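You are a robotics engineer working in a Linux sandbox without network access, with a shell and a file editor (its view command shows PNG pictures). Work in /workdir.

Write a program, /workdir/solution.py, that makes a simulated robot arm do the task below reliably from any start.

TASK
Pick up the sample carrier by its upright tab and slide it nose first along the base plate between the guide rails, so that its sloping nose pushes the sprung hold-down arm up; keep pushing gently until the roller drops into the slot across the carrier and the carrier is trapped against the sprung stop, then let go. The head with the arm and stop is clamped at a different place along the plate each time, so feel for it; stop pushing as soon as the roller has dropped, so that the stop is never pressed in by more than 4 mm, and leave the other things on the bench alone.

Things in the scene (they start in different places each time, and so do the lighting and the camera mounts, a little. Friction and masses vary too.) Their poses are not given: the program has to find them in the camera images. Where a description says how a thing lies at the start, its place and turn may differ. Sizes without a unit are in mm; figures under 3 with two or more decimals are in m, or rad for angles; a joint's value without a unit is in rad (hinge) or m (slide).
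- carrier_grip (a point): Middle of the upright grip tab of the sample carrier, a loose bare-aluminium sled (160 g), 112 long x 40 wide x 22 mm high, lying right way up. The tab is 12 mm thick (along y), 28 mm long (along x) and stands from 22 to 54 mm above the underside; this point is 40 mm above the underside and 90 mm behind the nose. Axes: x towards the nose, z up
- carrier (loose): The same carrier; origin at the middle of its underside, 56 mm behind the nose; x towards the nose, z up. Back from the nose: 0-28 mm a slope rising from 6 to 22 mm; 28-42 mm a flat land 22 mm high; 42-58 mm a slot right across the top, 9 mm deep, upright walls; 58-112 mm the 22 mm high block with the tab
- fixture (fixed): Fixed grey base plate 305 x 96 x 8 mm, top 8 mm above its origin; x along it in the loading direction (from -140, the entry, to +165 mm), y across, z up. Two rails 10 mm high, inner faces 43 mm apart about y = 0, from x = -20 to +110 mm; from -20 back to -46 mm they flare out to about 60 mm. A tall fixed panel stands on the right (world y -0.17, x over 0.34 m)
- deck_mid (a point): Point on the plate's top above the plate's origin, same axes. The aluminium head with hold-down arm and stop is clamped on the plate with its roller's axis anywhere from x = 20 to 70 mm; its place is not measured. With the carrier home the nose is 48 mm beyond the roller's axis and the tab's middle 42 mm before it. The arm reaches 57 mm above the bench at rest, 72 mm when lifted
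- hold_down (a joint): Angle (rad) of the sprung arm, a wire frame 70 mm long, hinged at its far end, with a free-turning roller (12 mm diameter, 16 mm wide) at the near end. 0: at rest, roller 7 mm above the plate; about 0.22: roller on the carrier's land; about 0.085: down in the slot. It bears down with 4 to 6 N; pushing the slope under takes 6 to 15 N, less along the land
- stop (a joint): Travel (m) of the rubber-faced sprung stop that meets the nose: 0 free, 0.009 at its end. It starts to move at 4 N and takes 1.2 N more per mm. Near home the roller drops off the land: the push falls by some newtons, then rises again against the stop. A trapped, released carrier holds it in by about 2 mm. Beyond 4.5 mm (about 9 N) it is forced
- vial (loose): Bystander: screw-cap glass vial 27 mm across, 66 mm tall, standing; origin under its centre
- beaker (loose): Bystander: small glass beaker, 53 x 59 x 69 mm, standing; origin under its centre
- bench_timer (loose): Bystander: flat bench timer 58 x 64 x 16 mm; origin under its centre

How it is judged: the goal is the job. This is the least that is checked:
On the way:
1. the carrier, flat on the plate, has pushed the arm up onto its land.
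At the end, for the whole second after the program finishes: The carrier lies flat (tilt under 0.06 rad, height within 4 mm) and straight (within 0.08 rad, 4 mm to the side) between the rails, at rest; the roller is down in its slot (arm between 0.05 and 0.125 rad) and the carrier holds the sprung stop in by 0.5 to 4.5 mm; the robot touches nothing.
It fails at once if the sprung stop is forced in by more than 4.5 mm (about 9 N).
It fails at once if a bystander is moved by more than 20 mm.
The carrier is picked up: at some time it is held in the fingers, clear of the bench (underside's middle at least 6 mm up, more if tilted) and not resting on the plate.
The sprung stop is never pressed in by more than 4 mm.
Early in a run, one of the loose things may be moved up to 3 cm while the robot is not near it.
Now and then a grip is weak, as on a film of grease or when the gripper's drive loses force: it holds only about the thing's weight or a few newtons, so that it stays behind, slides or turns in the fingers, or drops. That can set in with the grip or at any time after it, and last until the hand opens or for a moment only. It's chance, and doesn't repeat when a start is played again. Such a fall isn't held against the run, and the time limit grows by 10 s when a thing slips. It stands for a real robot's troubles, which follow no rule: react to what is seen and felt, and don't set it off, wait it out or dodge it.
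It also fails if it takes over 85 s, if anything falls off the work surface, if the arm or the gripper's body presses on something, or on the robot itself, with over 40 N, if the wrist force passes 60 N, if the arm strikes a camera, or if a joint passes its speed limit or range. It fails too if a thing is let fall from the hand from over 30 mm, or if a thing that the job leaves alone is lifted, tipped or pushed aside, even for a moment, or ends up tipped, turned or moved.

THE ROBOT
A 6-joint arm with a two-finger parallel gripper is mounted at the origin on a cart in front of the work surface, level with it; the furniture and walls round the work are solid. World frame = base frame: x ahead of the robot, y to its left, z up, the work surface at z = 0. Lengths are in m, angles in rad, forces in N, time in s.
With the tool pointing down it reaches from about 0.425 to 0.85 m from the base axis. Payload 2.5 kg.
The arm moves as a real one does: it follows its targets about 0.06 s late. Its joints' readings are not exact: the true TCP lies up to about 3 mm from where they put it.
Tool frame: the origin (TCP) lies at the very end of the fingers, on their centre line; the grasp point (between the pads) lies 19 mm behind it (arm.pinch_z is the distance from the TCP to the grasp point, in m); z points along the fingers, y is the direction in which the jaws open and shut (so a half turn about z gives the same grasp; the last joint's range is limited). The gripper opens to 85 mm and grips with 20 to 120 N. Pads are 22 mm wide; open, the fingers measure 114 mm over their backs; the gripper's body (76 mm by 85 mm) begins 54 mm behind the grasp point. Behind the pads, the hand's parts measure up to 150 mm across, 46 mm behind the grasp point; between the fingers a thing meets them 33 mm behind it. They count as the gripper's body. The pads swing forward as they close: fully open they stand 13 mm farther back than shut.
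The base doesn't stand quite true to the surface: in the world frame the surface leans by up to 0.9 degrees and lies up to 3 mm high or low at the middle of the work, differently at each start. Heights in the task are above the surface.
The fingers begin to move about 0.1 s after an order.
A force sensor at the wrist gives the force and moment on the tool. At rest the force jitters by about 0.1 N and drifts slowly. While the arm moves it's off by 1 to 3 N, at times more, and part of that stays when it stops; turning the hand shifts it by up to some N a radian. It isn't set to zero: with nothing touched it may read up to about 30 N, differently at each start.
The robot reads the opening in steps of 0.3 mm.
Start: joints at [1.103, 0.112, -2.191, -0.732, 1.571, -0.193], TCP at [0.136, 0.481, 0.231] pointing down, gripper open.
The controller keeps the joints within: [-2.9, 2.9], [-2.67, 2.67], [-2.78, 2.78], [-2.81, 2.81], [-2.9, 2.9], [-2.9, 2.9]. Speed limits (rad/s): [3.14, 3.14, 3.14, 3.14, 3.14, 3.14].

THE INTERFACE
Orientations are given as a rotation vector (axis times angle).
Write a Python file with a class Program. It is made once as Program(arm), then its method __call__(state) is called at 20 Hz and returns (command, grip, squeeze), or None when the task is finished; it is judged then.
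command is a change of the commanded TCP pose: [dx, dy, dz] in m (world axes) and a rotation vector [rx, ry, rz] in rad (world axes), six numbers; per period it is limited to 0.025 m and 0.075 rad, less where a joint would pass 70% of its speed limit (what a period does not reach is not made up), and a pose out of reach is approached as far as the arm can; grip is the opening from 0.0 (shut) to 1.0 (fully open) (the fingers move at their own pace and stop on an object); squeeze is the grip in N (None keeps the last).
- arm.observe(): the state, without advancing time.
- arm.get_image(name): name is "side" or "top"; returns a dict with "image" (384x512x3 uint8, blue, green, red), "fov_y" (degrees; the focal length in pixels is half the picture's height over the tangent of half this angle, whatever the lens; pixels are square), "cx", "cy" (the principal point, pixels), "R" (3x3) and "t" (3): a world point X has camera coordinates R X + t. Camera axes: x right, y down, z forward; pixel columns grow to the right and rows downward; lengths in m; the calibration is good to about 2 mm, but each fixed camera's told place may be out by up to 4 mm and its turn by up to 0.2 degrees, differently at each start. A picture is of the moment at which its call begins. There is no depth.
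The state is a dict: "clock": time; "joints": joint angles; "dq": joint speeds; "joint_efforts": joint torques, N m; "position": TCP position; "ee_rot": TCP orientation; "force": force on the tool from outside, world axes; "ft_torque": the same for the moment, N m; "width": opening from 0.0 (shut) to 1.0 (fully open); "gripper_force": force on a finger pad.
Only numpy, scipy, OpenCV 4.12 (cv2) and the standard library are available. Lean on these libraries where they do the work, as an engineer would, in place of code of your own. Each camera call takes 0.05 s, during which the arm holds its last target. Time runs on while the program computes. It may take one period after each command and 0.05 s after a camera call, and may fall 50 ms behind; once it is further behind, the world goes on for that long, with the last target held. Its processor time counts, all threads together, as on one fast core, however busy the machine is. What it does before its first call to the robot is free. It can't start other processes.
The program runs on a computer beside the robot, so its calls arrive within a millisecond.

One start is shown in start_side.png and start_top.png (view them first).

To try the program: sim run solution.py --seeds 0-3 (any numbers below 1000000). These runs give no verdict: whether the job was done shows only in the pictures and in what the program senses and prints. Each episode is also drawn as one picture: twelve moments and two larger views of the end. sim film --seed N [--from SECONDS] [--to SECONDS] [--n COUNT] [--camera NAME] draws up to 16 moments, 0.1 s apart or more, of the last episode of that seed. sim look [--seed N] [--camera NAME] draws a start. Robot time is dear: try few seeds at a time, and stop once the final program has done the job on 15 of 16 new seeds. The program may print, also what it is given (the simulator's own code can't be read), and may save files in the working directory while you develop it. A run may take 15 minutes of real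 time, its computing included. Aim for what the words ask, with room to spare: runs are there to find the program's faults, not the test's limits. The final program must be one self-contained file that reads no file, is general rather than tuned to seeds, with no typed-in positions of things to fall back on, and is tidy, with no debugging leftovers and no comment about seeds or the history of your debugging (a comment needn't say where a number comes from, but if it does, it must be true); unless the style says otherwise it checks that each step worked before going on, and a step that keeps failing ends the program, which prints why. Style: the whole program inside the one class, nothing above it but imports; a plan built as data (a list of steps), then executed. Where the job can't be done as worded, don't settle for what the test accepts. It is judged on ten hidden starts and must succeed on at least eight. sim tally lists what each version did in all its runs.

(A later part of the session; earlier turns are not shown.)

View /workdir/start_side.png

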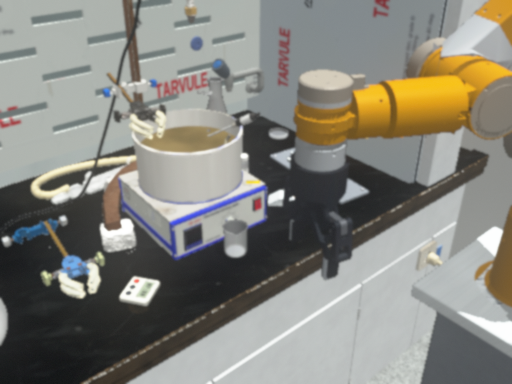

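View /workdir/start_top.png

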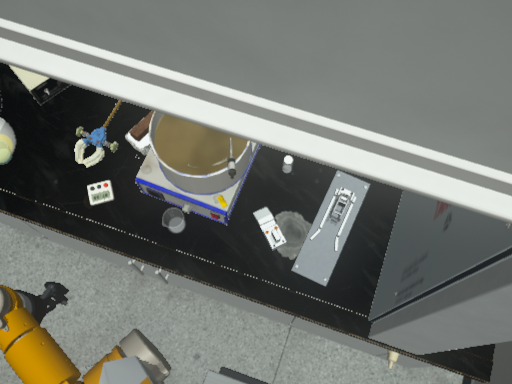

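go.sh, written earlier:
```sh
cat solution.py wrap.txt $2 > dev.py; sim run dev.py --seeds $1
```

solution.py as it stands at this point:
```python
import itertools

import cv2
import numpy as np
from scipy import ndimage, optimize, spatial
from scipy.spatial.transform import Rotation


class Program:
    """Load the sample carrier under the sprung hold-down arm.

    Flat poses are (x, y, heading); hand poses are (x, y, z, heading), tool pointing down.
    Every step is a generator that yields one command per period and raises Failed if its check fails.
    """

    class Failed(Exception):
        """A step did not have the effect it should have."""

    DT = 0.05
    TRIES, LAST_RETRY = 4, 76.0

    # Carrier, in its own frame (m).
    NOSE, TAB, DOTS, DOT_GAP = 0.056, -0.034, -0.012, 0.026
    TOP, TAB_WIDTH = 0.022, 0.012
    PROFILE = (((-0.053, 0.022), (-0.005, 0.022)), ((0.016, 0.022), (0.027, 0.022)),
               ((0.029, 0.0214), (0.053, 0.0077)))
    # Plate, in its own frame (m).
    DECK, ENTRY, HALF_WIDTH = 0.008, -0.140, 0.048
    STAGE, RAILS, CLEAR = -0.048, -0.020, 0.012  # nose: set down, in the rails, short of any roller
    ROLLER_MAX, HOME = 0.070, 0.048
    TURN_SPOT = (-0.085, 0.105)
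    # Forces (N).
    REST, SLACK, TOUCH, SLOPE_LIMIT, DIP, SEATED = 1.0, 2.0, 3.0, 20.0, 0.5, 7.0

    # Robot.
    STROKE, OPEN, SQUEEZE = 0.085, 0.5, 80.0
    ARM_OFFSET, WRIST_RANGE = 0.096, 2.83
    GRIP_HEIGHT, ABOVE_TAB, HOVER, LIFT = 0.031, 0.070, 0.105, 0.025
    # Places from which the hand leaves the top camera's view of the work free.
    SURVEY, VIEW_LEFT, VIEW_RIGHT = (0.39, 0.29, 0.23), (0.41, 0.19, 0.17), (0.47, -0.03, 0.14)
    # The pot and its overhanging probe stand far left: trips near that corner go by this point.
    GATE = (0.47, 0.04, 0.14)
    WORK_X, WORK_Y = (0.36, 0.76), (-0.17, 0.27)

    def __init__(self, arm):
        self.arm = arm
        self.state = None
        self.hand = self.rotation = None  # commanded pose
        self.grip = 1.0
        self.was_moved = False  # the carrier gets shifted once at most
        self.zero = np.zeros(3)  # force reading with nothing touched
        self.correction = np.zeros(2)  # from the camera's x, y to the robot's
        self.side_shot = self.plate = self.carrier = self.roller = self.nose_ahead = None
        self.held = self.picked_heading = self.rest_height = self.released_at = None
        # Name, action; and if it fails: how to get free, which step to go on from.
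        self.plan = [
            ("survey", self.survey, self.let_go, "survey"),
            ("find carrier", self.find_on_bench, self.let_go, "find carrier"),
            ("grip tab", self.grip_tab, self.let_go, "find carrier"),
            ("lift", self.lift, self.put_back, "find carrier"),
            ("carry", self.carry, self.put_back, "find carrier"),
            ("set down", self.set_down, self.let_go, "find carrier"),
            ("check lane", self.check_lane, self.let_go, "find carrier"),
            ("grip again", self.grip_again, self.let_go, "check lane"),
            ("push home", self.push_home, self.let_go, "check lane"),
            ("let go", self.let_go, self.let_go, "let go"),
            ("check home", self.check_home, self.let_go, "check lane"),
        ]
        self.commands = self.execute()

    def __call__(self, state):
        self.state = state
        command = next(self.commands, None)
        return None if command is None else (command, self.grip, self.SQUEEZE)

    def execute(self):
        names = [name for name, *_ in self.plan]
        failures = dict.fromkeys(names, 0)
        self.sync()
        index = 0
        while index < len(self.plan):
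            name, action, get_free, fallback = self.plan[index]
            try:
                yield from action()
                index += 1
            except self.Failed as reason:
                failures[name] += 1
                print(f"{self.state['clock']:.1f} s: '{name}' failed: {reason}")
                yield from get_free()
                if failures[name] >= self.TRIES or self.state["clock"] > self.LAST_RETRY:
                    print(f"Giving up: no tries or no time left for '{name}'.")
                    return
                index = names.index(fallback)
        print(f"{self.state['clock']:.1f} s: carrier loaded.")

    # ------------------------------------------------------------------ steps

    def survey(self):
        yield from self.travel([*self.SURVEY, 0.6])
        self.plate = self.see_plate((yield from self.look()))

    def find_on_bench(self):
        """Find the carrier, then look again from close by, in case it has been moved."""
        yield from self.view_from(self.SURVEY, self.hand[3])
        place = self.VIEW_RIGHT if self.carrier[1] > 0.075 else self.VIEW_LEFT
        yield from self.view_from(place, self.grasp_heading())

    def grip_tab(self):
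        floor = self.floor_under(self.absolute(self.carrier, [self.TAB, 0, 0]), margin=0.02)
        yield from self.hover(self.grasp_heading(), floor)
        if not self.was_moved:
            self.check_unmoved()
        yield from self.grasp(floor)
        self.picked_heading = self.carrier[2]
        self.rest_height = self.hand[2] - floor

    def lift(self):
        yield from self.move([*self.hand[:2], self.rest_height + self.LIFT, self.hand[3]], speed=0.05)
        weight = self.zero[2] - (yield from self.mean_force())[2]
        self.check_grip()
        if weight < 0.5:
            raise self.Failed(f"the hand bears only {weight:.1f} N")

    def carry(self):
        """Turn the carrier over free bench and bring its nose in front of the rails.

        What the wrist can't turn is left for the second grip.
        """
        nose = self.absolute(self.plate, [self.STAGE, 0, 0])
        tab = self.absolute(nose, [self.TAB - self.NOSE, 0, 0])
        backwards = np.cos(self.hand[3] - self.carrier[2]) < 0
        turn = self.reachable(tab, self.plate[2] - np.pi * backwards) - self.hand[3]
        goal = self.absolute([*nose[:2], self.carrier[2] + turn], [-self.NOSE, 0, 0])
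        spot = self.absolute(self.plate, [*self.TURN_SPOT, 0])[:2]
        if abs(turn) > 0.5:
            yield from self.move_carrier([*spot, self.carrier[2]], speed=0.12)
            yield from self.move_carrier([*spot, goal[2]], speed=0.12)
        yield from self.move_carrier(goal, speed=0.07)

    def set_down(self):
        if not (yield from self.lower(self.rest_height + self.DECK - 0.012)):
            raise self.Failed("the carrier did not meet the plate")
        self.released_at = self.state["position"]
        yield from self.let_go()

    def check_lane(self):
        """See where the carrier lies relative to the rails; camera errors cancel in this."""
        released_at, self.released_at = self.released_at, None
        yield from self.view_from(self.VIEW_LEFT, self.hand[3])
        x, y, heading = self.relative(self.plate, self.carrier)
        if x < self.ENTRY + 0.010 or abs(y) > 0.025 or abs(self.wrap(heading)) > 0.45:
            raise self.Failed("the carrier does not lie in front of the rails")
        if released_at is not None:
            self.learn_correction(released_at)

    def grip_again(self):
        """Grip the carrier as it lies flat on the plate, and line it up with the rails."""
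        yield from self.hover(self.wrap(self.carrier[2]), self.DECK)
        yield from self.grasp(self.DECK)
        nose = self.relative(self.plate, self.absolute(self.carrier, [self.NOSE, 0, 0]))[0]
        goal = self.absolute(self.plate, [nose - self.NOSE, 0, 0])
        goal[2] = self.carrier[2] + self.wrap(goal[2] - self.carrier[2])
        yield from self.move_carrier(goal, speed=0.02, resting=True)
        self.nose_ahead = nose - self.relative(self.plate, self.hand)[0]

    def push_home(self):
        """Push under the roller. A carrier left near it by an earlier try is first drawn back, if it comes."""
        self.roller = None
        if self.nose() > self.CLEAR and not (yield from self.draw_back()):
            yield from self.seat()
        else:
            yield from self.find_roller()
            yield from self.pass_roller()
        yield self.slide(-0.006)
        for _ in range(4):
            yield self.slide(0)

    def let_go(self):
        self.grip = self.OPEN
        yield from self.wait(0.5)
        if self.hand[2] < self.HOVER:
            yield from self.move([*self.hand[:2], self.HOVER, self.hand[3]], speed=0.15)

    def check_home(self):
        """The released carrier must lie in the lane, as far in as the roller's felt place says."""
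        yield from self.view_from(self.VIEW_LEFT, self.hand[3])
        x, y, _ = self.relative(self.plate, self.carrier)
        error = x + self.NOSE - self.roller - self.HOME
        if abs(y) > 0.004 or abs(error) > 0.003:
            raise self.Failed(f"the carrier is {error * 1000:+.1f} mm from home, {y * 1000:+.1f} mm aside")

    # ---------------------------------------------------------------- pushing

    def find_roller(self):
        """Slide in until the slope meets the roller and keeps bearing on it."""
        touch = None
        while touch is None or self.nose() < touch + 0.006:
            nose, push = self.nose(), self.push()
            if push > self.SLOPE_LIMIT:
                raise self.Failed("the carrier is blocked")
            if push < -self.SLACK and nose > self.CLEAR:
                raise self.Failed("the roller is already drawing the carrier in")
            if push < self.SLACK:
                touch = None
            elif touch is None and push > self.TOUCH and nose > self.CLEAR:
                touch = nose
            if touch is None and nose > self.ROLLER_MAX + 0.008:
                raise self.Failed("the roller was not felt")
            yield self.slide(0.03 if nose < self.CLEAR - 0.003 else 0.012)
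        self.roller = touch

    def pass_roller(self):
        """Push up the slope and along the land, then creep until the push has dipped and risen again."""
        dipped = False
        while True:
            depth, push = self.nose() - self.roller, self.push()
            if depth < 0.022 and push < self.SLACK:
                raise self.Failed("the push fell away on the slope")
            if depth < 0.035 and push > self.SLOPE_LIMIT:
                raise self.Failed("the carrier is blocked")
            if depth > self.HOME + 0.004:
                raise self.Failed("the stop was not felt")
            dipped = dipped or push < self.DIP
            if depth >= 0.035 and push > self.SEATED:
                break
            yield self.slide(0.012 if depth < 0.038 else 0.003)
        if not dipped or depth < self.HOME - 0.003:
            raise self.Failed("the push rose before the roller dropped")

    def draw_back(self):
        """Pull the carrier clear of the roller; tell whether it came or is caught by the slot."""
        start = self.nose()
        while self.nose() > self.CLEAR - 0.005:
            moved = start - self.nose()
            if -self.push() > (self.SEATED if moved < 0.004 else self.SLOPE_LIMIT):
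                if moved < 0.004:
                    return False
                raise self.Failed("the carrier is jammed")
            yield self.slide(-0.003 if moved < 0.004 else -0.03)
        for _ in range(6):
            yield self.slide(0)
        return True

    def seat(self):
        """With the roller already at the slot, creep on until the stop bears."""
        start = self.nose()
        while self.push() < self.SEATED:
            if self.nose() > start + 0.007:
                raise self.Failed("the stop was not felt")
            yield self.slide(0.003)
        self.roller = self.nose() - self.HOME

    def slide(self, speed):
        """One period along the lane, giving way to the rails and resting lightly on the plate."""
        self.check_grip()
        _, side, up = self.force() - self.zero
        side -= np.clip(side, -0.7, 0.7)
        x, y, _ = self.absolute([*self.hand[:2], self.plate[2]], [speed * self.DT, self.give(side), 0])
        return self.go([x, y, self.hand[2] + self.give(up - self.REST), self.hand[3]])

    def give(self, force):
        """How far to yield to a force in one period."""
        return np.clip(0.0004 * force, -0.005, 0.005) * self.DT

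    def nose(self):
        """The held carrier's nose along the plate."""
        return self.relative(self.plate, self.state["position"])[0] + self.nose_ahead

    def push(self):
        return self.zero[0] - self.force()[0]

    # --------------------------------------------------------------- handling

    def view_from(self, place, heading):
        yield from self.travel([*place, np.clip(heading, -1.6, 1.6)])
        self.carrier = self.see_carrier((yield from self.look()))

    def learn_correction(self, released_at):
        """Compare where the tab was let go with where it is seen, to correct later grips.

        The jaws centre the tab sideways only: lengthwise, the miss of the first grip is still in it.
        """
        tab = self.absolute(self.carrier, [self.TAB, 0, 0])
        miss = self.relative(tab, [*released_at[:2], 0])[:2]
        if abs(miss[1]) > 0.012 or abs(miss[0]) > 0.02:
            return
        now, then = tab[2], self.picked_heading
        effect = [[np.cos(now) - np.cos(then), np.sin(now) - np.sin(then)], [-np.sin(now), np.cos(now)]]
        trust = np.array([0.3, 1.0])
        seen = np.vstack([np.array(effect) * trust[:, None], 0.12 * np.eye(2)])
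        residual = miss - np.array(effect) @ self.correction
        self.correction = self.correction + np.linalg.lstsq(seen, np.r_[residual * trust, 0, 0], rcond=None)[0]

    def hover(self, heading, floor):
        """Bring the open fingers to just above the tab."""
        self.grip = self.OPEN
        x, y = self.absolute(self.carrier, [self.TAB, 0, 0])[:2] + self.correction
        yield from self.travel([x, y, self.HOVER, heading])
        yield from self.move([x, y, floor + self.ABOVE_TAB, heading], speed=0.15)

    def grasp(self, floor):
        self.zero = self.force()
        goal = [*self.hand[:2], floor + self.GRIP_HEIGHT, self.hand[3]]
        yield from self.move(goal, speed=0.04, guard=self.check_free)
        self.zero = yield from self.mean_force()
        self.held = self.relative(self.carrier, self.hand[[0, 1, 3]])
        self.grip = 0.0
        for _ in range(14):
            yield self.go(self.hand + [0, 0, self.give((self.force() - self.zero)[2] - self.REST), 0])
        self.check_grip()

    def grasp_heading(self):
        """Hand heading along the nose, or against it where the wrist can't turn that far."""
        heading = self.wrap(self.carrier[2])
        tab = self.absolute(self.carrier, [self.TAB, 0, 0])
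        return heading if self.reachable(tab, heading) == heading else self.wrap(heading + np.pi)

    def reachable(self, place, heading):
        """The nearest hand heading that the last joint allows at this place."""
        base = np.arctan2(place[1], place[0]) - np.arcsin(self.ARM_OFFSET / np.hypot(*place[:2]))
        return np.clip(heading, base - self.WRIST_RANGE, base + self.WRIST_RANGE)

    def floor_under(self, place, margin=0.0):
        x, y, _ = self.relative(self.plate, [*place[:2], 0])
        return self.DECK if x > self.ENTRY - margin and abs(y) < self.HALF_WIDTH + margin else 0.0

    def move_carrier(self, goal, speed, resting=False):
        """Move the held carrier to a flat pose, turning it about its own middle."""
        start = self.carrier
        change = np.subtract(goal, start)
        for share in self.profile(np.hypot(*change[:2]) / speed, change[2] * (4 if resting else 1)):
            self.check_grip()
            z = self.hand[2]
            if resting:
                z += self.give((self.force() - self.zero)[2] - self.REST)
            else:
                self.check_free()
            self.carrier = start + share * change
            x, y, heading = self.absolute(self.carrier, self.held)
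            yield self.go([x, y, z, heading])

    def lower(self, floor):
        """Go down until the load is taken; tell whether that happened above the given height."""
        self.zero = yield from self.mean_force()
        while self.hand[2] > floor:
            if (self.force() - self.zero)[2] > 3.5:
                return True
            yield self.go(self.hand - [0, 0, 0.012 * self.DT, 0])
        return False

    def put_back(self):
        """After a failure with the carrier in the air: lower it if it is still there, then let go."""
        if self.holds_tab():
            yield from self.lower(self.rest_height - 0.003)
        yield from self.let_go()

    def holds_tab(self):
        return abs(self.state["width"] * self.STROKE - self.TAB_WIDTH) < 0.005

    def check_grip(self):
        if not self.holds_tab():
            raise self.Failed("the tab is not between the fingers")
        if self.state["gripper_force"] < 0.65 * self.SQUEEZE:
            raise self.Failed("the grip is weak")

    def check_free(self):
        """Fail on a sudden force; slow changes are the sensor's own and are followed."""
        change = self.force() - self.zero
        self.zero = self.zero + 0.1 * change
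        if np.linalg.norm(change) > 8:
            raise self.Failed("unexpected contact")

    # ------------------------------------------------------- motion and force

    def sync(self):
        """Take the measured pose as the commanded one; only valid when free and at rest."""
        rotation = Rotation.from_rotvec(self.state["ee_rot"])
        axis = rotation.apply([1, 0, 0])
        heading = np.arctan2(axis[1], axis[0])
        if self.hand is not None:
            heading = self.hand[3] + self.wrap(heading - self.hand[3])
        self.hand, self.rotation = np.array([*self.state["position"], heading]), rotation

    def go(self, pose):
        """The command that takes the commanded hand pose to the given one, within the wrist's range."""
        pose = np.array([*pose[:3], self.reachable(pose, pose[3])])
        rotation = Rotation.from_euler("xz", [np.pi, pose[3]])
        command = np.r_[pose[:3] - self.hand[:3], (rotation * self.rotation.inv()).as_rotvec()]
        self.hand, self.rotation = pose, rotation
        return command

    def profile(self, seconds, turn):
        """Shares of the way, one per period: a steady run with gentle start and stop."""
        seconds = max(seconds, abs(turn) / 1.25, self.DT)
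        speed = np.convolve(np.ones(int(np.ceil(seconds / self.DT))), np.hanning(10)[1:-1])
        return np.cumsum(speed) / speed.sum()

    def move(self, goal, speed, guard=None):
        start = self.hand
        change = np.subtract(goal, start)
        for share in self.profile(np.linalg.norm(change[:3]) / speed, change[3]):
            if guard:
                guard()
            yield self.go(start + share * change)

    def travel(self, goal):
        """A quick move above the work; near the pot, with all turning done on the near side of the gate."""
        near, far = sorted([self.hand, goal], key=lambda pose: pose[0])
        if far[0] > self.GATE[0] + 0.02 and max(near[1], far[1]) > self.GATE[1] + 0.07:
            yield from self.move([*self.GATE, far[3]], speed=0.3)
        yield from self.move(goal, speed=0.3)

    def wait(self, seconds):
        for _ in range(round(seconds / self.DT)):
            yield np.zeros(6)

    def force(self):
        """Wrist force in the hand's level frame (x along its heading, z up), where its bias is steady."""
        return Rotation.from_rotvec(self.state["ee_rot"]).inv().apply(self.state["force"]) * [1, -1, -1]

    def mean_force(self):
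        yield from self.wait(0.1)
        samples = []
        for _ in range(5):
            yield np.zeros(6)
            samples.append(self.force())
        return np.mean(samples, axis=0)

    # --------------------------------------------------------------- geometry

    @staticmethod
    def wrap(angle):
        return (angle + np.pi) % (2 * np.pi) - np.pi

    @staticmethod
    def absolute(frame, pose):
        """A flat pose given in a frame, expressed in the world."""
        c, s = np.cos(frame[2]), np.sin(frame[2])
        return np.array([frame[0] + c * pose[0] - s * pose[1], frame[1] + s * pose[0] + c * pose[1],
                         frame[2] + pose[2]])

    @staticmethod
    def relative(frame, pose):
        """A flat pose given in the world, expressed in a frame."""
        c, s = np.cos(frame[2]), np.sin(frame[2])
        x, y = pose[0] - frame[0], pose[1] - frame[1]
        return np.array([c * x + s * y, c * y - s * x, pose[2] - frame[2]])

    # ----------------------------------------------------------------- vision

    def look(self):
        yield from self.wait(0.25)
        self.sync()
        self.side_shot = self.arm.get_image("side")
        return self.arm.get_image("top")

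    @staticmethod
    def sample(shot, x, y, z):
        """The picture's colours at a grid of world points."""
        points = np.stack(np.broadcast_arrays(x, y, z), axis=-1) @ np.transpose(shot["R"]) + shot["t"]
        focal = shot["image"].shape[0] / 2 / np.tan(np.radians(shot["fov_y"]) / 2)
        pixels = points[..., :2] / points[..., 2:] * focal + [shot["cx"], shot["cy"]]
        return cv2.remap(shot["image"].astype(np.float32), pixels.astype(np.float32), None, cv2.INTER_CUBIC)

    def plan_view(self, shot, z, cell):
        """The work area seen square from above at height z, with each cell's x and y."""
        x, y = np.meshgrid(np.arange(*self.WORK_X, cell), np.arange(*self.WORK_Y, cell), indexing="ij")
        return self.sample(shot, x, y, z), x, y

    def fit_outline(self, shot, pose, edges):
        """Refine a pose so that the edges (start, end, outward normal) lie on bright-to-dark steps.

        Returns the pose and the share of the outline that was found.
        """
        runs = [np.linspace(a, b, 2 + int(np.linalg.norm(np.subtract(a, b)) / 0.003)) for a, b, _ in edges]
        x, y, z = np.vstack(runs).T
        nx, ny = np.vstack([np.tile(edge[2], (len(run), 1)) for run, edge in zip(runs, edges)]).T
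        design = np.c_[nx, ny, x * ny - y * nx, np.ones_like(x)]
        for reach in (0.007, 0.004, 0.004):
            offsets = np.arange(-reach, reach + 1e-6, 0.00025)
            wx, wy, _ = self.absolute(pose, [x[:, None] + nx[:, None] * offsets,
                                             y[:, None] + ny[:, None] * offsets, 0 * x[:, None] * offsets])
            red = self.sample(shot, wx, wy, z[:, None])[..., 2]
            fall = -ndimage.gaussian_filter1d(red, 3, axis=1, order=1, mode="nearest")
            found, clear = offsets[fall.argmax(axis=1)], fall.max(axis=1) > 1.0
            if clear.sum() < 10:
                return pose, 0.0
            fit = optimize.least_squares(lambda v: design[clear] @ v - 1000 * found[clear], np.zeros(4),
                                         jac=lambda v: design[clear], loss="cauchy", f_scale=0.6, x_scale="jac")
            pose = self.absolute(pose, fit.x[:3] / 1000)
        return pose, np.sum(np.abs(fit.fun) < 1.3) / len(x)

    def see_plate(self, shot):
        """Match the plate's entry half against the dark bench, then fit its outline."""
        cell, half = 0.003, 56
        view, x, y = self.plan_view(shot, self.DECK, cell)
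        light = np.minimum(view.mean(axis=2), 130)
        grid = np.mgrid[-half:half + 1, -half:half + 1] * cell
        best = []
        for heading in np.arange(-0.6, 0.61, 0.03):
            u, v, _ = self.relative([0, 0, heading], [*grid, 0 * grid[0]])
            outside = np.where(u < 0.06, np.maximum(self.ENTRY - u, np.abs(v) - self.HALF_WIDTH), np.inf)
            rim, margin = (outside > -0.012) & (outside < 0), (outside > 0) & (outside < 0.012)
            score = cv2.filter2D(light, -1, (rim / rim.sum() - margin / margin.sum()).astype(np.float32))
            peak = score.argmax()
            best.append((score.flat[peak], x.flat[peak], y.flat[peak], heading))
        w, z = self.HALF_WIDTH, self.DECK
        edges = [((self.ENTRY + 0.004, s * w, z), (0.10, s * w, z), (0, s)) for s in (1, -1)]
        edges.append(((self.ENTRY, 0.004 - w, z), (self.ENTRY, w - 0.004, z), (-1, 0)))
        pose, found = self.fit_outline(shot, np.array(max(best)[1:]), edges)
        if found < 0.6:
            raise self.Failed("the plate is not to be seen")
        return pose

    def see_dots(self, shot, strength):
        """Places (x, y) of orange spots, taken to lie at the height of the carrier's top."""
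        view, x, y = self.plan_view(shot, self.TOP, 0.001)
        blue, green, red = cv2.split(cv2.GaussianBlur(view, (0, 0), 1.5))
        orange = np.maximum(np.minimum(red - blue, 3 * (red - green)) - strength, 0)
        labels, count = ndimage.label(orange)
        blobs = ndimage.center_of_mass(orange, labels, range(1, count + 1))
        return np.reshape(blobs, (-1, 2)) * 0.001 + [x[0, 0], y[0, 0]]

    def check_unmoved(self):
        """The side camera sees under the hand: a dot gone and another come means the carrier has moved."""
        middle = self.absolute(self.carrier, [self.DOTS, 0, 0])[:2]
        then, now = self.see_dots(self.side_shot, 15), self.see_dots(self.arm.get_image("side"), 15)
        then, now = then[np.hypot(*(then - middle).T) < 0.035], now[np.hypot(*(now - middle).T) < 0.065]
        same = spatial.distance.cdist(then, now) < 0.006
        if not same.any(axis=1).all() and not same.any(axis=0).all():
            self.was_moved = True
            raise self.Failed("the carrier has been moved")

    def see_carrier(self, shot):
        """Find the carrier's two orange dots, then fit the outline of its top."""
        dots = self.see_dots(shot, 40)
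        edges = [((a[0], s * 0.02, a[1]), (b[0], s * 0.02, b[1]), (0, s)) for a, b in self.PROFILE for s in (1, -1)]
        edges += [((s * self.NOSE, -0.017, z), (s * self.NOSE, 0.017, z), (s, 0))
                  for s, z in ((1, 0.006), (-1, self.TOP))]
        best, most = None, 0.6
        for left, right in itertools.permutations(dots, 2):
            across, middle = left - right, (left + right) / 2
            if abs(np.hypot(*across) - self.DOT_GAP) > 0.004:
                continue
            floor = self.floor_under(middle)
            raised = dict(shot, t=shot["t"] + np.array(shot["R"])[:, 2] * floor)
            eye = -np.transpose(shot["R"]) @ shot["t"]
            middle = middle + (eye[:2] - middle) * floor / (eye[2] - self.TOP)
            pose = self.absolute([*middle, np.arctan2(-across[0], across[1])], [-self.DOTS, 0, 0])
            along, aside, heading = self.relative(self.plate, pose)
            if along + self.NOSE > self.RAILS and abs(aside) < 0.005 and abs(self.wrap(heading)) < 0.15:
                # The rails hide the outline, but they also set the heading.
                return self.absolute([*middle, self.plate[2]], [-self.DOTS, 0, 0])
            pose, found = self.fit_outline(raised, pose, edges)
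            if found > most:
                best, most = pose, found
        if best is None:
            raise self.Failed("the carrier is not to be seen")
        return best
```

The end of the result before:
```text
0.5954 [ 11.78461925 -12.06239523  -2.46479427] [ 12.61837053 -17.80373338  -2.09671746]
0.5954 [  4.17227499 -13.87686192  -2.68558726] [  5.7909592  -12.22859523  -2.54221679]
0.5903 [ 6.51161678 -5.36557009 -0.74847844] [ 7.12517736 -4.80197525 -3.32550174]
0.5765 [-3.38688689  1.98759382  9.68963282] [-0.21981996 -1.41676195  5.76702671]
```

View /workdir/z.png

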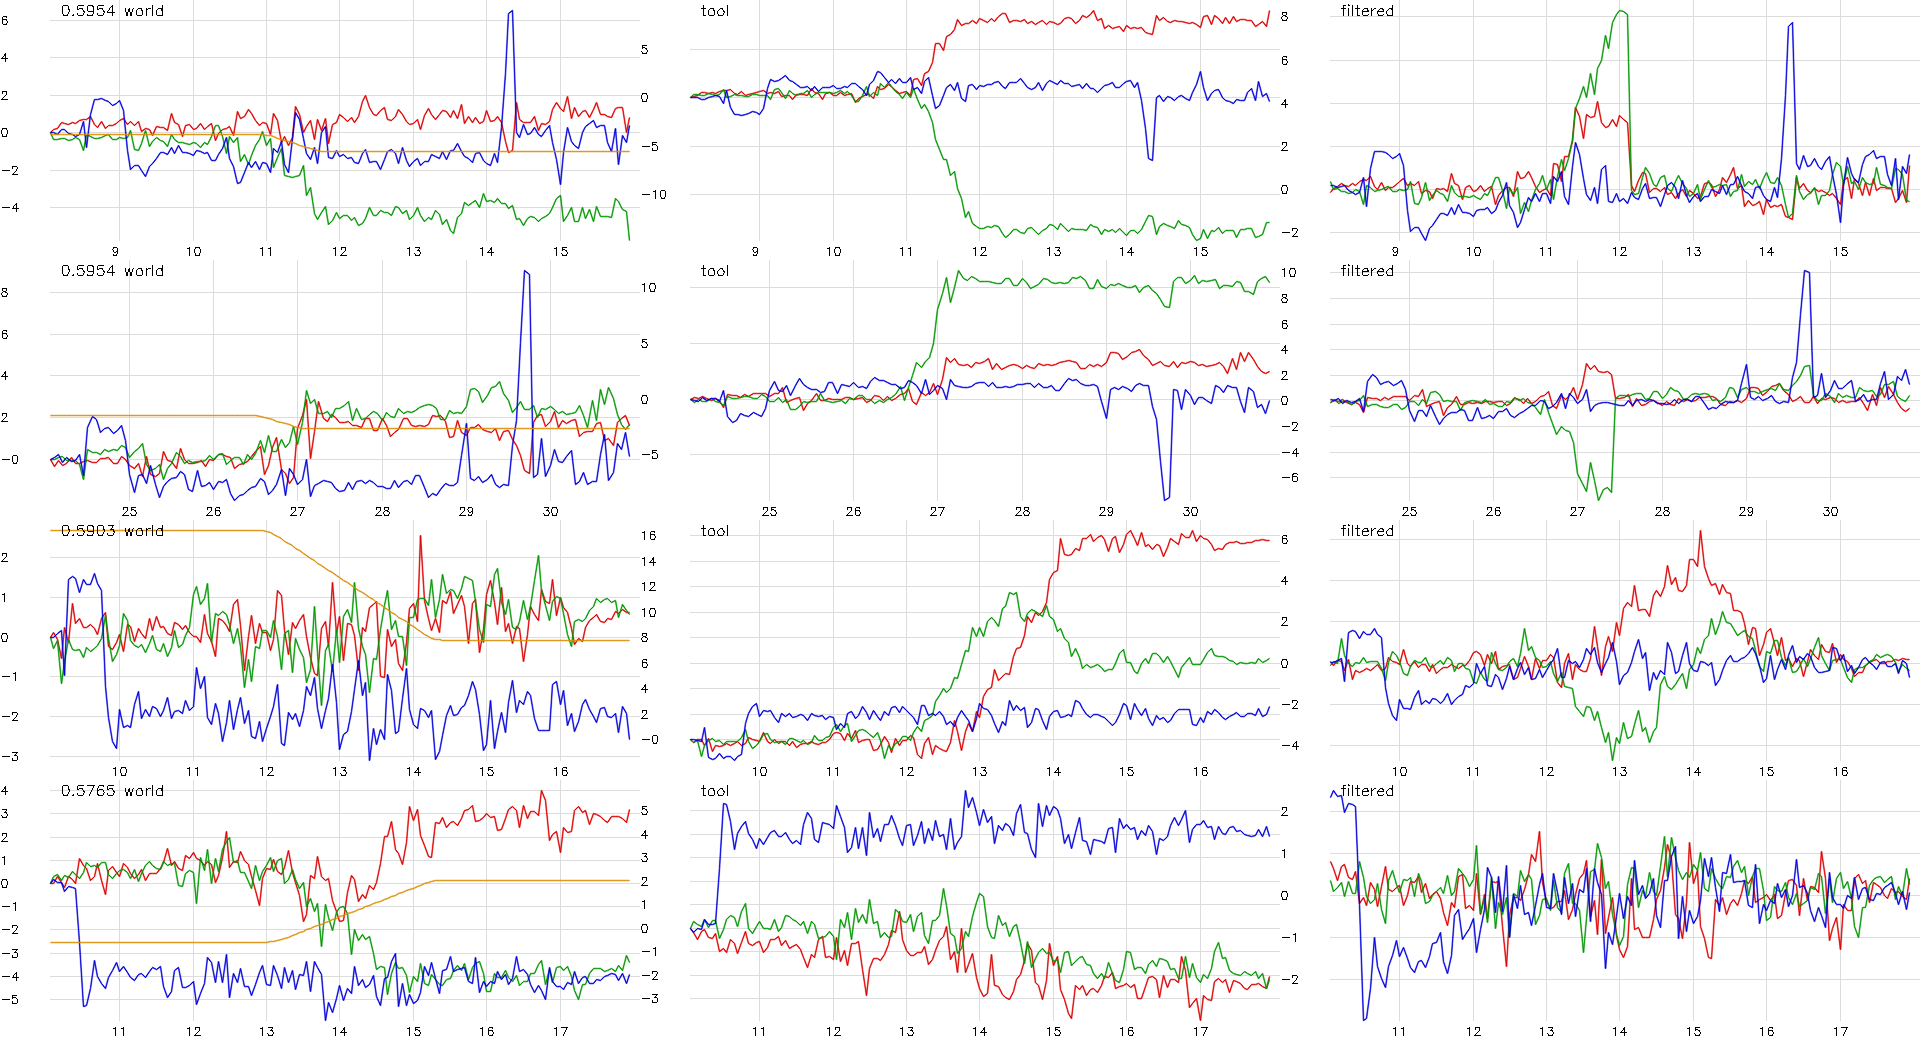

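```bash
cd /workdir; python3 - <<'E'
s=open('solution.py').read()
def rep(a,b):
    global s
    assert s.count(a)==1,a; s=s.replace(a,b)
rep('''        """Wrist force in the hand's level frame (x along its heading, z up), where its bias is steady."""
        return Rotation.from_rotvec(self.state["ee_rot"]).inv().apply(self.state["force"]) * [1, -1, -1]
''','''        """The wrist force reading along the plate's axes."""
        return Rotation.from_euler("z", -self.plate[2]).apply(self.state["force"])
''')
rep('''        self.zero = self.zero + 0.1 * change
        if np.linalg.norm(change) > 8:''','''        self.zero = self.zero + 0.15 * change
        if np.linalg.norm(change) > self.BUMP:''')
rep('''guard=self.check_free)
        self.zero''','''guard=self.check_free)
        yield from self.close()

    def close(self):
        """Zero the force with the fingers free, then grip, giving way as the pads swing down."""
        self.zero''')
rep('''        goal[2] = self.carrier[2] + self.wrap(goal[2] - self.carrier[2])
        yield from self.move_carrier(goal, speed=0.02, resting=True)
''','''        turn = self.wrap(goal[2] - self.carrier[2])
        yield from self.move_carrier([*goal[:2], self.carrier[2] + turn], speed=0.02, resting=True)
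        if abs(turn) > 0.05:  # turning shifts the force sensor's zero
            self.grip = self.OPEN
            yield from self.wait(0.3)
            yield from self.close()
''')
rep('''    # Forces (N).
    REST, SLACK, TOUCH, SLOPE_LIMIT, DIP, SEATED = 1.0, 2.0, 3.0, 20.0, 0.5, 7.0
''','''
    # Forces (N).
    REST = 1.0  # with which the hand presses the sliding carrier on the plate
    SLACK, TOUCH, SLOPE_LIMIT = 2.0, 3.0, 20.0  # push: off the slope, on it, more than it can need
    DIP, SEATED = 0.5, 7.0  # push: as the roller leaves the land, against the stop afterwards
    LANDED, BUMP = 3.5, 9.0
''')
rep("[2] > 3.5:","[2] > self.LANDED:")
open('solution.py','w').write(s)
E
sed -i 's/f=s.force()-s.zero/f=s.force()-s.zero if s.plate is not None else np.zeros(3)/' wrap.txt; sed -i "s/^        print('dots'.*/        pass/" wrap.txt; cat solution.py; sh go.sh 101
```

```text
import itertools

import cv2
import numpy as np
from scipy import ndimage, optimize, spatial
from scipy.spatial.transform import Rotation


class Program:
    """Load the sample carrier under the sprung hold-down arm.

    Flat poses are (x, y, heading); hand poses are (x, y, z, heading), tool pointing down.
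    Every step is a generator that yields one command per period and raises Failed if its check fails.
    """

    class Failed(Exception):
        """A step did not have the effect it should have."""

    DT = 0.05
    TRIES, LAST_RETRY = 4, 76.0

    # Carrier, in its own frame (m).
    NOSE, TAB, DOTS, DOT_GAP = 0.056, -0.034, -0.012, 0.026
    TOP, TAB_WIDTH = 0.022, 0.012
    PROFILE = (((-0.053, 0.022), (-0.005, 0.022)), ((0.016, 0.022), (0.027, 0.022)),
               ((0.029, 0.0214), (0.053, 0.0077)))
    # Plate, in its own frame (m).
    DECK, ENTRY, HALF_WIDTH = 0.008, -0.140, 0.048
    STAGE, RAILS, CLEAR = -0.048, -0.020, 0.012  # nose: set down, in the rails, short of any roller
    ROLLER_MAX, HOME = 0.070, 0.048
    TURN_SPOT = (-0.085, 0.105)

    # Forces (N).
    REST = 1.0  # with which the hand presses the sliding carrier on the plate
    SLACK, TOUCH, SLOPE_LIMIT = 2.0, 3.0, 20.0  # push: off the slope, on it, more than it can need
    DIP, SEATED = 0.5, 7.0  # push: as the roller leaves the land, against the stop afterwards
    LANDED, BUMP = 3.5, 9.0

    # Robot.
    STROKE, OPEN, SQUEEZE = 0.085, 0.5, 80.0
    ARM_OFFSET, WRIST_RANGE = 0.096, 2.83
    GRIP_HEIGHT, ABOVE_TAB, HOVER, LIFT = 0.031, 0.070, 0.105, 0.025
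    # Places from which the hand leaves the top camera's view of the work free.
    SURVEY, VIEW_LEFT, VIEW_RIGHT = (0.39, 0.29, 0.23), (0.41, 0.19, 0.17), (0.47, -0.03, 0.14)
    # The pot and its overhanging probe stand far left: trips near that corner go by this point.
    GATE = (0.47, 0.04, 0.14)
    WORK_X, WORK_Y = (0.36, 0.76), (-0.17, 0.27)

    def __init__(self, arm):
        self.arm = arm
        self.state = None
        self.hand = self.rotation = None  # commanded pose
        self.grip = 1.0
        self.was_moved = False  # the carrier gets shifted once at most
        self.zero = np.zeros(3)  # force reading with nothing touched
        self.correction = np.zeros(2)  # from the camera's x, y to the robot's
        self.side_shot = self.plate = self.carrier = self.roller = self.nose_ahead = None
        self.held = self.picked_heading = self.rest_height = self.released_at = None
        # Name, action; and if it fails: how to get free, which step to go on from.
        self.plan = [
            ("survey", self.survey, self.let_go, "survey"),
            ("find carrier", self.find_on_bench, self.let_go, "find carrier"),
            ("grip tab", self.grip_tab, self.let_go, "find carrier"),
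            ("lift", self.lift, self.put_back, "find carrier"),
            ("carry", self.carry, self.put_back, "find carrier"),
            ("set down", self.set_down, self.let_go, "find carrier"),
            ("check lane", self.check_lane, self.let_go, "find carrier"),
            ("grip again", self.grip_again, self.let_go, "check lane"),
            ("push home", self.push_home, self.let_go, "check lane"),
            ("let go", self.let_go, self.let_go, "let go"),
            ("check home", self.check_home, self.let_go, "check lane"),
        ]
        self.commands = self.execute()

    def __call__(self, state):
        self.state = state
        command = next(self.commands, None)
        return None if command is None else (command, self.grip, self.SQUEEZE)

    def execute(self):
        names = [name for name, *_ in self.plan]
        failures = dict.fromkeys(names, 0)
        self.sync()
        index = 0
        while index < len(self.plan):
            name, action, get_free, fallback = self.plan[index]
            try:
                yield from action()
                index += 1
            except self.Failed as reason:
                failures[name] += 1
                print(f"{self.state['clock']:.1f} s: '{name}' failed: {reason}")
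                yield from get_free()
                if failures[name] >= self.TRIES or self.state["clock"] > self.LAST_RETRY:
                    print(f"Giving up: no tries or no time left for '{name}'.")
                    return
                index = names.index(fallback)
        print(f"{self.state['clock']:.1f} s: carrier loaded.")

    # ------------------------------------------------------------------ steps

    def survey(self):
        yield from self.travel([*self.SURVEY, 0.6])
        self.plate = self.see_plate((yield from self.look()))

    def find_on_bench(self):
        """Find the carrier, then look again from close by, in case it has been moved."""
        yield from self.view_from(self.SURVEY, self.hand[3])
        place = self.VIEW_RIGHT if self.carrier[1] > 0.075 else self.VIEW_LEFT
        yield from self.view_from(place, self.grasp_heading())

    def grip_tab(self):
        floor = self.floor_under(self.absolute(self.carrier, [self.TAB, 0, 0]), margin=0.02)
        yield from self.hover(self.grasp_heading(), floor)
        if not self.was_moved:
            self.check_unmoved()
        yield from self.grasp(floor)
        self.picked_heading = self.carrier[2]
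        self.rest_height = self.hand[2] - floor

    def lift(self):
        yield from self.move([*self.hand[:2], self.rest_height + self.LIFT, self.hand[3]], speed=0.05)
        weight = self.zero[2] - (yield from self.mean_force())[2]
        self.check_grip()
        if weight < 0.5:
            raise self.Failed(f"the hand bears only {weight:.1f} N")

    def carry(self):
        """Turn the carrier over free bench and bring its nose in front of the rails.

        What the wrist can't turn is left for the second grip.
        """
        nose = self.absolute(self.plate, [self.STAGE, 0, 0])
        tab = self.absolute(nose, [self.TAB - self.NOSE, 0, 0])
        backwards = np.cos(self.hand[3] - self.carrier[2]) < 0
        turn = self.reachable(tab, self.plate[2] - np.pi * backwards) - self.hand[3]
        goal = self.absolute([*nose[:2], self.carrier[2] + turn], [-self.NOSE, 0, 0])
        spot = self.absolute(self.plate, [*self.TURN_SPOT, 0])[:2]
        if abs(turn) > 0.5:
            yield from self.move_carrier([*spot, self.carrier[2]], speed=0.12)
            yield from self.move_carrier([*spot, goal[2]], speed=0.12)
        yield from self.move_carrier(goal, speed=0.07)

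    def set_down(self):
        if not (yield from self.lower(self.rest_height + self.DECK - 0.012)):
            raise self.Failed("the carrier did not meet the plate")
        self.released_at = self.state["position"]
        yield from self.let_go()

    def check_lane(self):
        """See where the carrier lies relative to the rails; camera errors cancel in this."""
        released_at, self.released_at = self.released_at, None
        yield from self.view_from(self.VIEW_LEFT, self.hand[3])
        x, y, heading = self.relative(self.plate, self.carrier)
        if x < self.ENTRY + 0.010 or abs(y) > 0.025 or abs(self.wrap(heading)) > 0.45:
            raise self.Failed("the carrier does not lie in front of the rails")
        if released_at is not None:
            self.learn_correction(released_at)

    def grip_again(self):
        """Grip the carrier as it lies flat on the plate, and line it up with the rails."""
        yield from self.hover(self.wrap(self.carrier[2]), self.DECK)
        yield from self.grasp(self.DECK)
        nose = self.relative(self.plate, self.absolute(self.carrier, [self.NOSE, 0, 0]))[0]
        goal = self.absolute(self.plate, [nose - self.NOSE, 0, 0])
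        turn = self.wrap(goal[2] - self.carrier[2])
        yield from self.move_carrier([*goal[:2], self.carrier[2] + turn], speed=0.02, resting=True)
        if abs(turn) > 0.05:  # turning shifts the force sensor's zero
            self.grip = self.OPEN
            yield from self.wait(0.3)
            yield from self.close()
        self.nose_ahead = nose - self.relative(self.plate, self.hand)[0]

    def push_home(self):
        """Push under the roller. A carrier left near it by an earlier try is first drawn back, if it comes."""
        self.roller = None
        if self.nose() > self.CLEAR and not (yield from self.draw_back()):
            yield from self.seat()
        else:
            yield from self.find_roller()
            yield from self.pass_roller()
        yield self.slide(-0.006)
        for _ in range(4):
            yield self.slide(0)

    def let_go(self):
        self.grip = self.OPEN
        yield from self.wait(0.5)
        if self.hand[2] < self.HOVER:
            yield from self.move([*self.hand[:2], self.HOVER, self.hand[3]], speed=0.15)

    def check_home(self):
        """The released carrier must lie in the lane, as far in as the roller's felt place says."""
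        yield from self.view_from(self.VIEW_LEFT, self.hand[3])
        x, y, _ = self.relative(self.plate, self.carrier)
        error = x + self.NOSE - self.roller - self.HOME
        if abs(y) > 0.004 or abs(error) > 0.003:
            raise self.Failed(f"the carrier is {error * 1000:+.1f} mm from home, {y * 1000:+.1f} mm aside")

    # ---------------------------------------------------------------- pushing

    def find_roller(self):
        """Slide in until the slope meets the roller and keeps bearing on it."""
        touch = None
        while touch is None or self.nose() < touch + 0.006:
            nose, push = self.nose(), self.push()
            if push > self.SLOPE_LIMIT:
                raise self.Failed("the carrier is blocked")
            if push < -self.SLACK and nose > self.CLEAR:
                raise self.Failed("the roller is already drawing the carrier in")
            if push < self.SLACK:
                touch = None
            elif touch is None and push > self.TOUCH and nose > self.CLEAR:
                touch = nose
            if touch is None and nose > self.ROLLER_MAX + 0.008:
                raise self.Failed("the roller was not felt")
            yield self.slide(0.03 if nose < self.CLEAR - 0.003 else 0.012)
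        self.roller = touch

    def pass_roller(self):
        """Push up the slope and along the land, then creep until the push has dipped and risen again."""
        dipped = False
        while True:
            depth, push = self.nose() - self.roller, self.push()
            if depth < 0.022 and push < self.SLACK:
                raise self.Failed("the push fell away on the slope")
            if depth < 0.035 and push > self.SLOPE_LIMIT:
                raise self.Failed("the carrier is blocked")
            if depth > self.HOME + 0.004:
                raise self.Failed("the stop was not felt")
            dipped = dipped or push < self.DIP
            if depth >= 0.035 and push > self.SEATED:
                break
            yield self.slide(0.012 if depth < 0.038 else 0.003)
        if not dipped or depth < self.HOME - 0.003:
            raise self.Failed("the push rose before the roller dropped")

    def draw_back(self):
        """Pull the carrier clear of the roller; tell whether it came or is caught by the slot."""
        start = self.nose()
        while self.nose() > self.CLEAR - 0.005:
            moved = start - self.nose()
            if -self.push() > (self.SEATED if moved < 0.004 else self.SLOPE_LIMIT):
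                if moved < 0.004:
                    return False
                raise self.Failed("the carrier is jammed")
            yield self.slide(-0.003 if moved < 0.004 else -0.03)
        for _ in range(6):
            yield self.slide(0)
        return True

    def seat(self):
        """With the roller already at the slot, creep on until the stop bears."""
        start = self.nose()
        while self.push() < self.SEATED:
            if self.nose() > start + 0.007:
                raise self.Failed("the stop was not felt")
            yield self.slide(0.003)
        self.roller = self.nose() - self.HOME

    def slide(self, speed):
        """One period along the lane, giving way to the rails and resting lightly on the plate."""
        self.check_grip()
        _, side, up = self.force() - self.zero
        side -= np.clip(side, -0.7, 0.7)
        x, y, _ = self.absolute([*self.hand[:2], self.plate[2]], [speed * self.DT, self.give(side), 0])
        return self.go([x, y, self.hand[2] + self.give(up - self.REST), self.hand[3]])

    def give(self, force):
        """How far to yield to a force in one period."""
        return np.clip(0.0004 * force, -0.005, 0.005) * self.DT

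    def nose(self):
        """The held carrier's nose along the plate."""
        return self.relative(self.plate, self.state["position"])[0] + self.nose_ahead

    def push(self):
        return self.zero[0] - self.force()[0]

    # --------------------------------------------------------------- handling

    def view_from(self, place, heading):
        yield from self.travel([*place, np.clip(heading, -1.6, 1.6)])
        self.carrier = self.see_carrier((yield from self.look()))

    def learn_correction(self, released_at):
        """Compare where the tab was let go with where it is seen, to correct later grips.

        The jaws centre the tab sideways only: lengthwise, the miss of the first grip is still in it.
        """
        tab = self.absolute(self.carrier, [self.TAB, 0, 0])
        miss = self.relative(tab, [*released_at[:2], 0])[:2]
        if abs(miss[1]) > 0.012 or abs(miss[0]) > 0.02:
            return
        now, then = tab[2], self.picked_heading
        effect = [[np.cos(now) - np.cos(then), np.sin(now) - np.sin(then)], [-np.sin(now), np.cos(now)]]
        trust = np.array([0.3, 1.0])
        seen = np.vstack([np.array(effect) * trust[:, None], 0.12 * np.eye(2)])
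        residual = miss - np.array(effect) @ self.correction
        self.correction = self.correction + np.linalg.lstsq(seen, np.r_[residual * trust, 0, 0], rcond=None)[0]

    def hover(self, heading, floor):
        """Bring the open fingers to just above the tab."""
        self.grip = self.OPEN
        x, y = self.absolute(self.carrier, [self.TAB, 0, 0])[:2] + self.correction
        yield from self.travel([x, y, self.HOVER, heading])
        yield from self.move([x, y, floor + self.ABOVE_TAB, heading], speed=0.15)

    def grasp(self, floor):
        self.zero = self.force()
        goal = [*self.hand[:2], floor + self.GRIP_HEIGHT, self.hand[3]]
        yield from self.move(goal, speed=0.04, guard=self.check_free)
        yield from self.close()

    def close(self):
        """Zero the force with the fingers free, then grip, giving way as the pads swing down."""
        self.zero = yield from self.mean_force()
        self.held = self.relative(self.carrier, self.hand[[0, 1, 3]])
        self.grip = 0.0
        for _ in range(14):
            yield self.go(self.hand + [0, 0, self.give((self.force() - self.zero)[2] - self.REST), 0])
        self.check_grip()

    def grasp_heading(self):
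        """Hand heading along the nose, or against it where the wrist can't turn that far."""
        heading = self.wrap(self.carrier[2])
        tab = self.absolute(self.carrier, [self.TAB, 0, 0])
        return heading if self.reachable(tab, heading) == heading else self.wrap(heading + np.pi)

    def reachable(self, place, heading):
        """The nearest hand heading that the last joint allows at this place."""
        base = np.arctan2(place[1], place[0]) - np.arcsin(self.ARM_OFFSET / np.hypot(*place[:2]))
        return np.clip(heading, base - self.WRIST_RANGE, base + self.WRIST_RANGE)

    def floor_under(self, place, margin=0.0):
        x, y, _ = self.relative(self.plate, [*place[:2], 0])
        return self.DECK if x > self.ENTRY - margin and abs(y) < self.HALF_WIDTH + margin else 0.0

    def move_carrier(self, goal, speed, resting=False):
        """Move the held carrier to a flat pose, turning it about its own middle."""
        start = self.carrier
        change = np.subtract(goal, start)
        for share in self.profile(np.hypot(*change[:2]) / speed, change[2] * (4 if resting else 1)):
            self.check_grip()
            z = self.hand[2]
            if resting:
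                z += self.give((self.force() - self.zero)[2] - self.REST)
            else:
                self.check_free()
            self.carrier = start + share * change
            x, y, heading = self.absolute(self.carrier, self.held)
            yield self.go([x, y, z, heading])

    def lower(self, floor):
        """Go down until the load is taken; tell whether that happened above the given height."""
        self.zero = yield from self.mean_force()
        while self.hand[2] > floor:
            if (self.force() - self.zero)[2] > self.LANDED:
                return True
            yield self.go(self.hand - [0, 0, 0.012 * self.DT, 0])
        return False

    def put_back(self):
        """After a failure with the carrier in the air: lower it if it is still there, then let go."""
        if self.holds_tab():
            yield from self.lower(self.rest_height - 0.003)
        yield from self.let_go()

    def holds_tab(self):
        return abs(self.state["width"] * self.STROKE - self.TAB_WIDTH) < 0.005

    def check_grip(self):
        if not self.holds_tab():
            raise self.Failed("the tab is not between the fingers")
        if self.state["gripper_force"] < 0.65 * self.SQUEEZE:
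            raise self.Failed("the grip is weak")

    def check_free(self):
        """Fail on a sudden force; slow changes are the sensor's own and are followed."""
        change = self.force() - self.zero
        self.zero = self.zero + 0.15 * change
        if np.linalg.norm(change) > self.BUMP:
            raise self.Failed("unexpected contact")

    # ------------------------------------------------------- motion and force

    def sync(self):
        """Take the measured pose as the commanded one; only valid when free and at rest."""
        rotation = Rotation.from_rotvec(self.state["ee_rot"])
        axis = rotation.apply([1, 0, 0])
        heading = np.arctan2(axis[1], axis[0])
        if self.hand is not None:
            heading = self.hand[3] + self.wrap(heading - self.hand[3])
        self.hand, self.rotation = np.array([*self.state["position"], heading]), rotation

    def go(self, pose):
        """The command that takes the commanded hand pose to the given one, within the wrist's range."""
        pose = np.array([*pose[:3], self.reachable(pose, pose[3])])
        rotation = Rotation.from_euler("xz", [np.pi, pose[3]])
        command = np.r_[pose[:3] - self.hand[:3], (rotation * self.rotation.inv()).as_rotvec()]
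        self.hand, self.rotation = pose, rotation
        return command

    def profile(self, seconds, turn):
        """Shares of the way, one per period: a steady run with gentle start and stop."""
        seconds = max(seconds, abs(turn) / 1.25, self.DT)
        speed = np.convolve(np.ones(int(np.ceil(seconds / self.DT))), np.hanning(10)[1:-1])
        return np.cumsum(speed) / speed.sum()

    def move(self, goal, speed, guard=None):
        start = self.hand
        change = np.subtract(goal, start)
        for share in self.profile(np.linalg.norm(change[:3]) / speed, change[3]):
            if guard:
                guard()
            yield self.go(start + share * change)

    def travel(self, goal):
        """A quick move above the work; near the pot, with all turning done on the near side of the gate."""
        near, far = sorted([self.hand, goal], key=lambda pose: pose[0])
        if far[0] > self.GATE[0] + 0.02 and max(near[1], far[1]) > self.GATE[1] + 0.07:
            yield from self.move([*self.GATE, far[3]], speed=0.3)
        yield from self.move(goal, speed=0.3)

    def wait(self, seconds):
        for _ in range(round(seconds / self.DT)):
            yield np.zeros(6)

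    def force(self):
        """The wrist force reading along the plate's axes."""
        return Rotation.from_euler("z", -self.plate[2]).apply(self.state["force"])

    def mean_force(self):
        yield from self.wait(0.1)
        samples = []
        for _ in range(5):
            yield np.zeros(6)
            samples.append(self.force())
        return np.mean(samples, axis=0)

    # --------------------------------------------------------------- geometry

    @staticmethod
    def wrap(angle):
        return (angle + np.pi) % (2 * np.pi) - np.pi

    @staticmethod
    def absolute(frame, pose):
        """A flat pose given in a frame, expressed in the world."""
        c, s = np.cos(frame[2]), np.sin(frame[2])
        return np.array([frame[0] + c * pose[0] - s * pose[1], frame[1] + s * pose[0] + c * pose[1],
                         frame[2] + pose[2]])

    @staticmethod
    def relative(frame, pose):
        """A flat pose given in the world, expressed in a frame."""
        c, s = np.cos(frame[2]), np.sin(frame[2])
        x, y = pose[0] - frame[0], pose[1] - frame[1]
        return np.array([c * x + s * y, c * y - s * x, pose[2] - frame[2]])

    # ----------------------------------------------------------------- vision

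    def look(self):
        yield from self.wait(0.25)
        self.sync()
        self.side_shot = self.arm.get_image("side")
        return self.arm.get_image("top")

    @staticmethod
    def sample(shot, x, y, z):
        """The picture's colours at a grid of world points."""
        points = np.stack(np.broadcast_arrays(x, y, z), axis=-1) @ np.transpose(shot["R"]) + shot["t"]
        focal = shot["image"].shape[0] / 2 / np.tan(np.radians(shot["fov_y"]) / 2)
        pixels = points[..., :2] / points[..., 2:] * focal + [shot["cx"], shot["cy"]]
        return cv2.remap(shot["image"].astype(np.float32), pixels.astype(np.float32), None, cv2.INTER_CUBIC)

    def plan_view(self, shot, z, cell):
        """The work area seen square from above at height z, with each cell's x and y."""
        x, y = np.meshgrid(np.arange(*self.WORK_X, cell), np.arange(*self.WORK_Y, cell), indexing="ij")
        return self.sample(shot, x, y, z), x, y

    def fit_outline(self, shot, pose, edges):
        """Refine a pose so that the edges (start, end, outward normal) lie on bright-to-dark steps.

        Returns the pose and the share of the outline that was found.
        """
        runs = [np.linspace(a, b, 2 + int(np.linalg.norm(np.subtract(a, b)) / 0.003)) for a, b, _ in edges]
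        x, y, z = np.vstack(runs).T
        nx, ny = np.vstack([np.tile(edge[2], (len(run), 1)) for run, edge in zip(runs, edges)]).T
        design = np.c_[nx, ny, x * ny - y * nx, np.ones_like(x)]
        for reach in (0.007, 0.004, 0.004):
            offsets = np.arange(-reach, reach + 1e-6, 0.00025)
            wx, wy, _ = self.absolute(pose, [x[:, None] + nx[:, None] * offsets,
                                             y[:, None] + ny[:, None] * offsets, 0 * x[:, None] * offsets])
            red = self.sample(shot, wx, wy, z[:, None])[..., 2]
            fall = -ndimage.gaussian_filter1d(red, 3, axis=1, order=1, mode="nearest")
            found, clear = offsets[fall.argmax(axis=1)], fall.max(axis=1) > 1.0
            if clear.sum() < 10:
                return pose, 0.0
            fit = optimize.least_squares(lambda v: design[clear] @ v - 1000 * found[clear], np.zeros(4),
                                         jac=lambda v: design[clear], loss="cauchy", f_scale=0.6, x_scale="jac")
            pose = self.absolute(pose, fit.x[:3] / 1000)
        return pose, np.sum(np.abs(fit.fun) < 1.3) / len(x)

    def see_plate(self, shot):
        """Match the plate's entry half against the dark bench, then fit its outline."""
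        cell, half = 0.003, 56
        view, x, y = self.plan_view(shot, self.DECK, cell)
        light = np.minimum(view.mean(axis=2), 130)
        grid = np.mgrid[-half:half + 1, -half:half + 1] * cell
        best = []
        for heading in np.arange(-0.6, 0.61, 0.03):
            u, v, _ = self.relative([0, 0, heading], [*grid, 0 * grid[0]])
            outside = np.where(u < 0.06, np.maximum(self.ENTRY - u, np.abs(v) - self.HALF_WIDTH), np.inf)
            rim, margin = (outside > -0.012) & (outside < 0), (outside > 0) & (outside < 0.012)
            score = cv2.filter2D(light, -1, (rim / rim.sum() - margin / margin.sum()).astype(np.float32))
            peak = score.argmax()
            best.append((score.flat[peak], x.flat[peak], y.flat[peak], heading))
        w, z = self.HALF_WIDTH, self.DECK
        edges = [((self.ENTRY + 0.004, s * w, z), (0.10, s * w, z), (0, s)) for s in (1, -1)]
        edges.append(((self.ENTRY, 0.004 - w, z), (self.ENTRY, w - 0.004, z), (-1, 0)))
        pose, found = self.fit_outline(shot, np.array(max(best)[1:]), edges)
        if found < 0.6:
            raise self.Failed("the plate is not to be seen")
        return pose

    def see_dots(self, shot, strength):
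        """Places (x, y) of orange spots, taken to lie at the height of the carrier's top."""
        view, x, y = self.plan_view(shot, self.TOP, 0.001)
        blue, green, red = cv2.split(cv2.GaussianBlur(view, (0, 0), 1.5))
        orange = np.maximum(np.minimum(red - blue, 3 * (red - green)) - strength, 0)
        labels, count = ndimage.label(orange)
        blobs = ndimage.center_of_mass(orange, labels, range(1, count + 1))
        return np.reshape(blobs, (-1, 2)) * 0.001 + [x[0, 0], y[0, 0]]

    def check_unmoved(self):
        """The side camera sees under the hand: a dot gone and another come means the carrier has moved."""
        middle = self.absolute(self.carrier, [self.DOTS, 0, 0])[:2]
        then, now = self.see_dots(self.side_shot, 15), self.see_dots(self.arm.get_image("side"), 15)
        then, now = then[np.hypot(*(then - middle).T) < 0.035], now[np.hypot(*(now - middle).T) < 0.065]
        same = spatial.distance.cdist(then, now) < 0.006
        if not same.any(axis=1).all() and not same.any(axis=0).all():
            self.was_moved = True
            raise self.Failed("the carrier has been moved")

    def see_carrier(self, shot):
        """Find the carrier's two orange dots, then fit the outline of its top."""
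        dots = self.see_dots(shot, 40)
        edges = [((a[0], s * 0.02, a[1]), (b[0], s * 0.02, b[1]), (0, s)) for a, b in self.PROFILE for s in (1, -1)]
        edges += [((s * self.NOSE, -0.017, z), (s * self.NOSE, 0.017, z), (s, 0))
                  for s, z in ((1, 0.006), (-1, self.TOP))]
        best, most = None, 0.6
        for left, right in itertools.permutations(dots, 2):
            across, middle = left - right, (left + right) / 2
            if abs(np.hypot(*across) - self.DOT_GAP) > 0.004:
                continue
            floor = self.floor_under(middle)
            raised = dict(shot, t=shot["t"] + np.array(shot["R"])[:, 2] * floor)
            eye = -np.transpose(shot["R"]) @ shot["t"]
            middle = middle + (eye[:2] - middle) * floor / (eye[2] - self.TOP)
            pose = self.absolute([*middle, np.arctan2(-across[0], across[1])], [-self.DOTS, 0, 0])
            along, aside, heading = self.relative(self.plate, pose)
            if along + self.NOSE > self.RAILS and abs(aside) < 0.005 and abs(self.wrap(heading)) < 0.15:
                # The rails hide the outline, but they also set the heading.
                return self.absolute([*middle, self.plate[2]], [-self.DOTS, 0, 0])
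            pose, found = self.fit_outline(raised, pose, edges)
            if found > most:
                best, most = pose, found
        if best is None:
            raise self.Failed("the carrier is not to be seen")
        return best
seed 101: ran (42.2 s)
  peaks (forces smoothed over 0.04 s; joint_speed as a share of its limit): {'wrist_N': 14.12, 'joint_speed': 0.47}
  printed:
    check lane nose -41.4 y -7.9 h 0.114 roller None
    check home nose 84.4 y -0.3 h 0.000 roller 35.7
    40.8 s: carrier loaded.
    log 0.5954 survey@0.0 find carrier@1.7 grip tab@4.3 lift@8.9 carry@10.1 set down@15.6 check lane@18.6 grip again@20.3 push home@27.2 let go@37.5 check home@38.9
seed 101 drawn, picture: /workdir/pics/film_31_101.png
1 run
```

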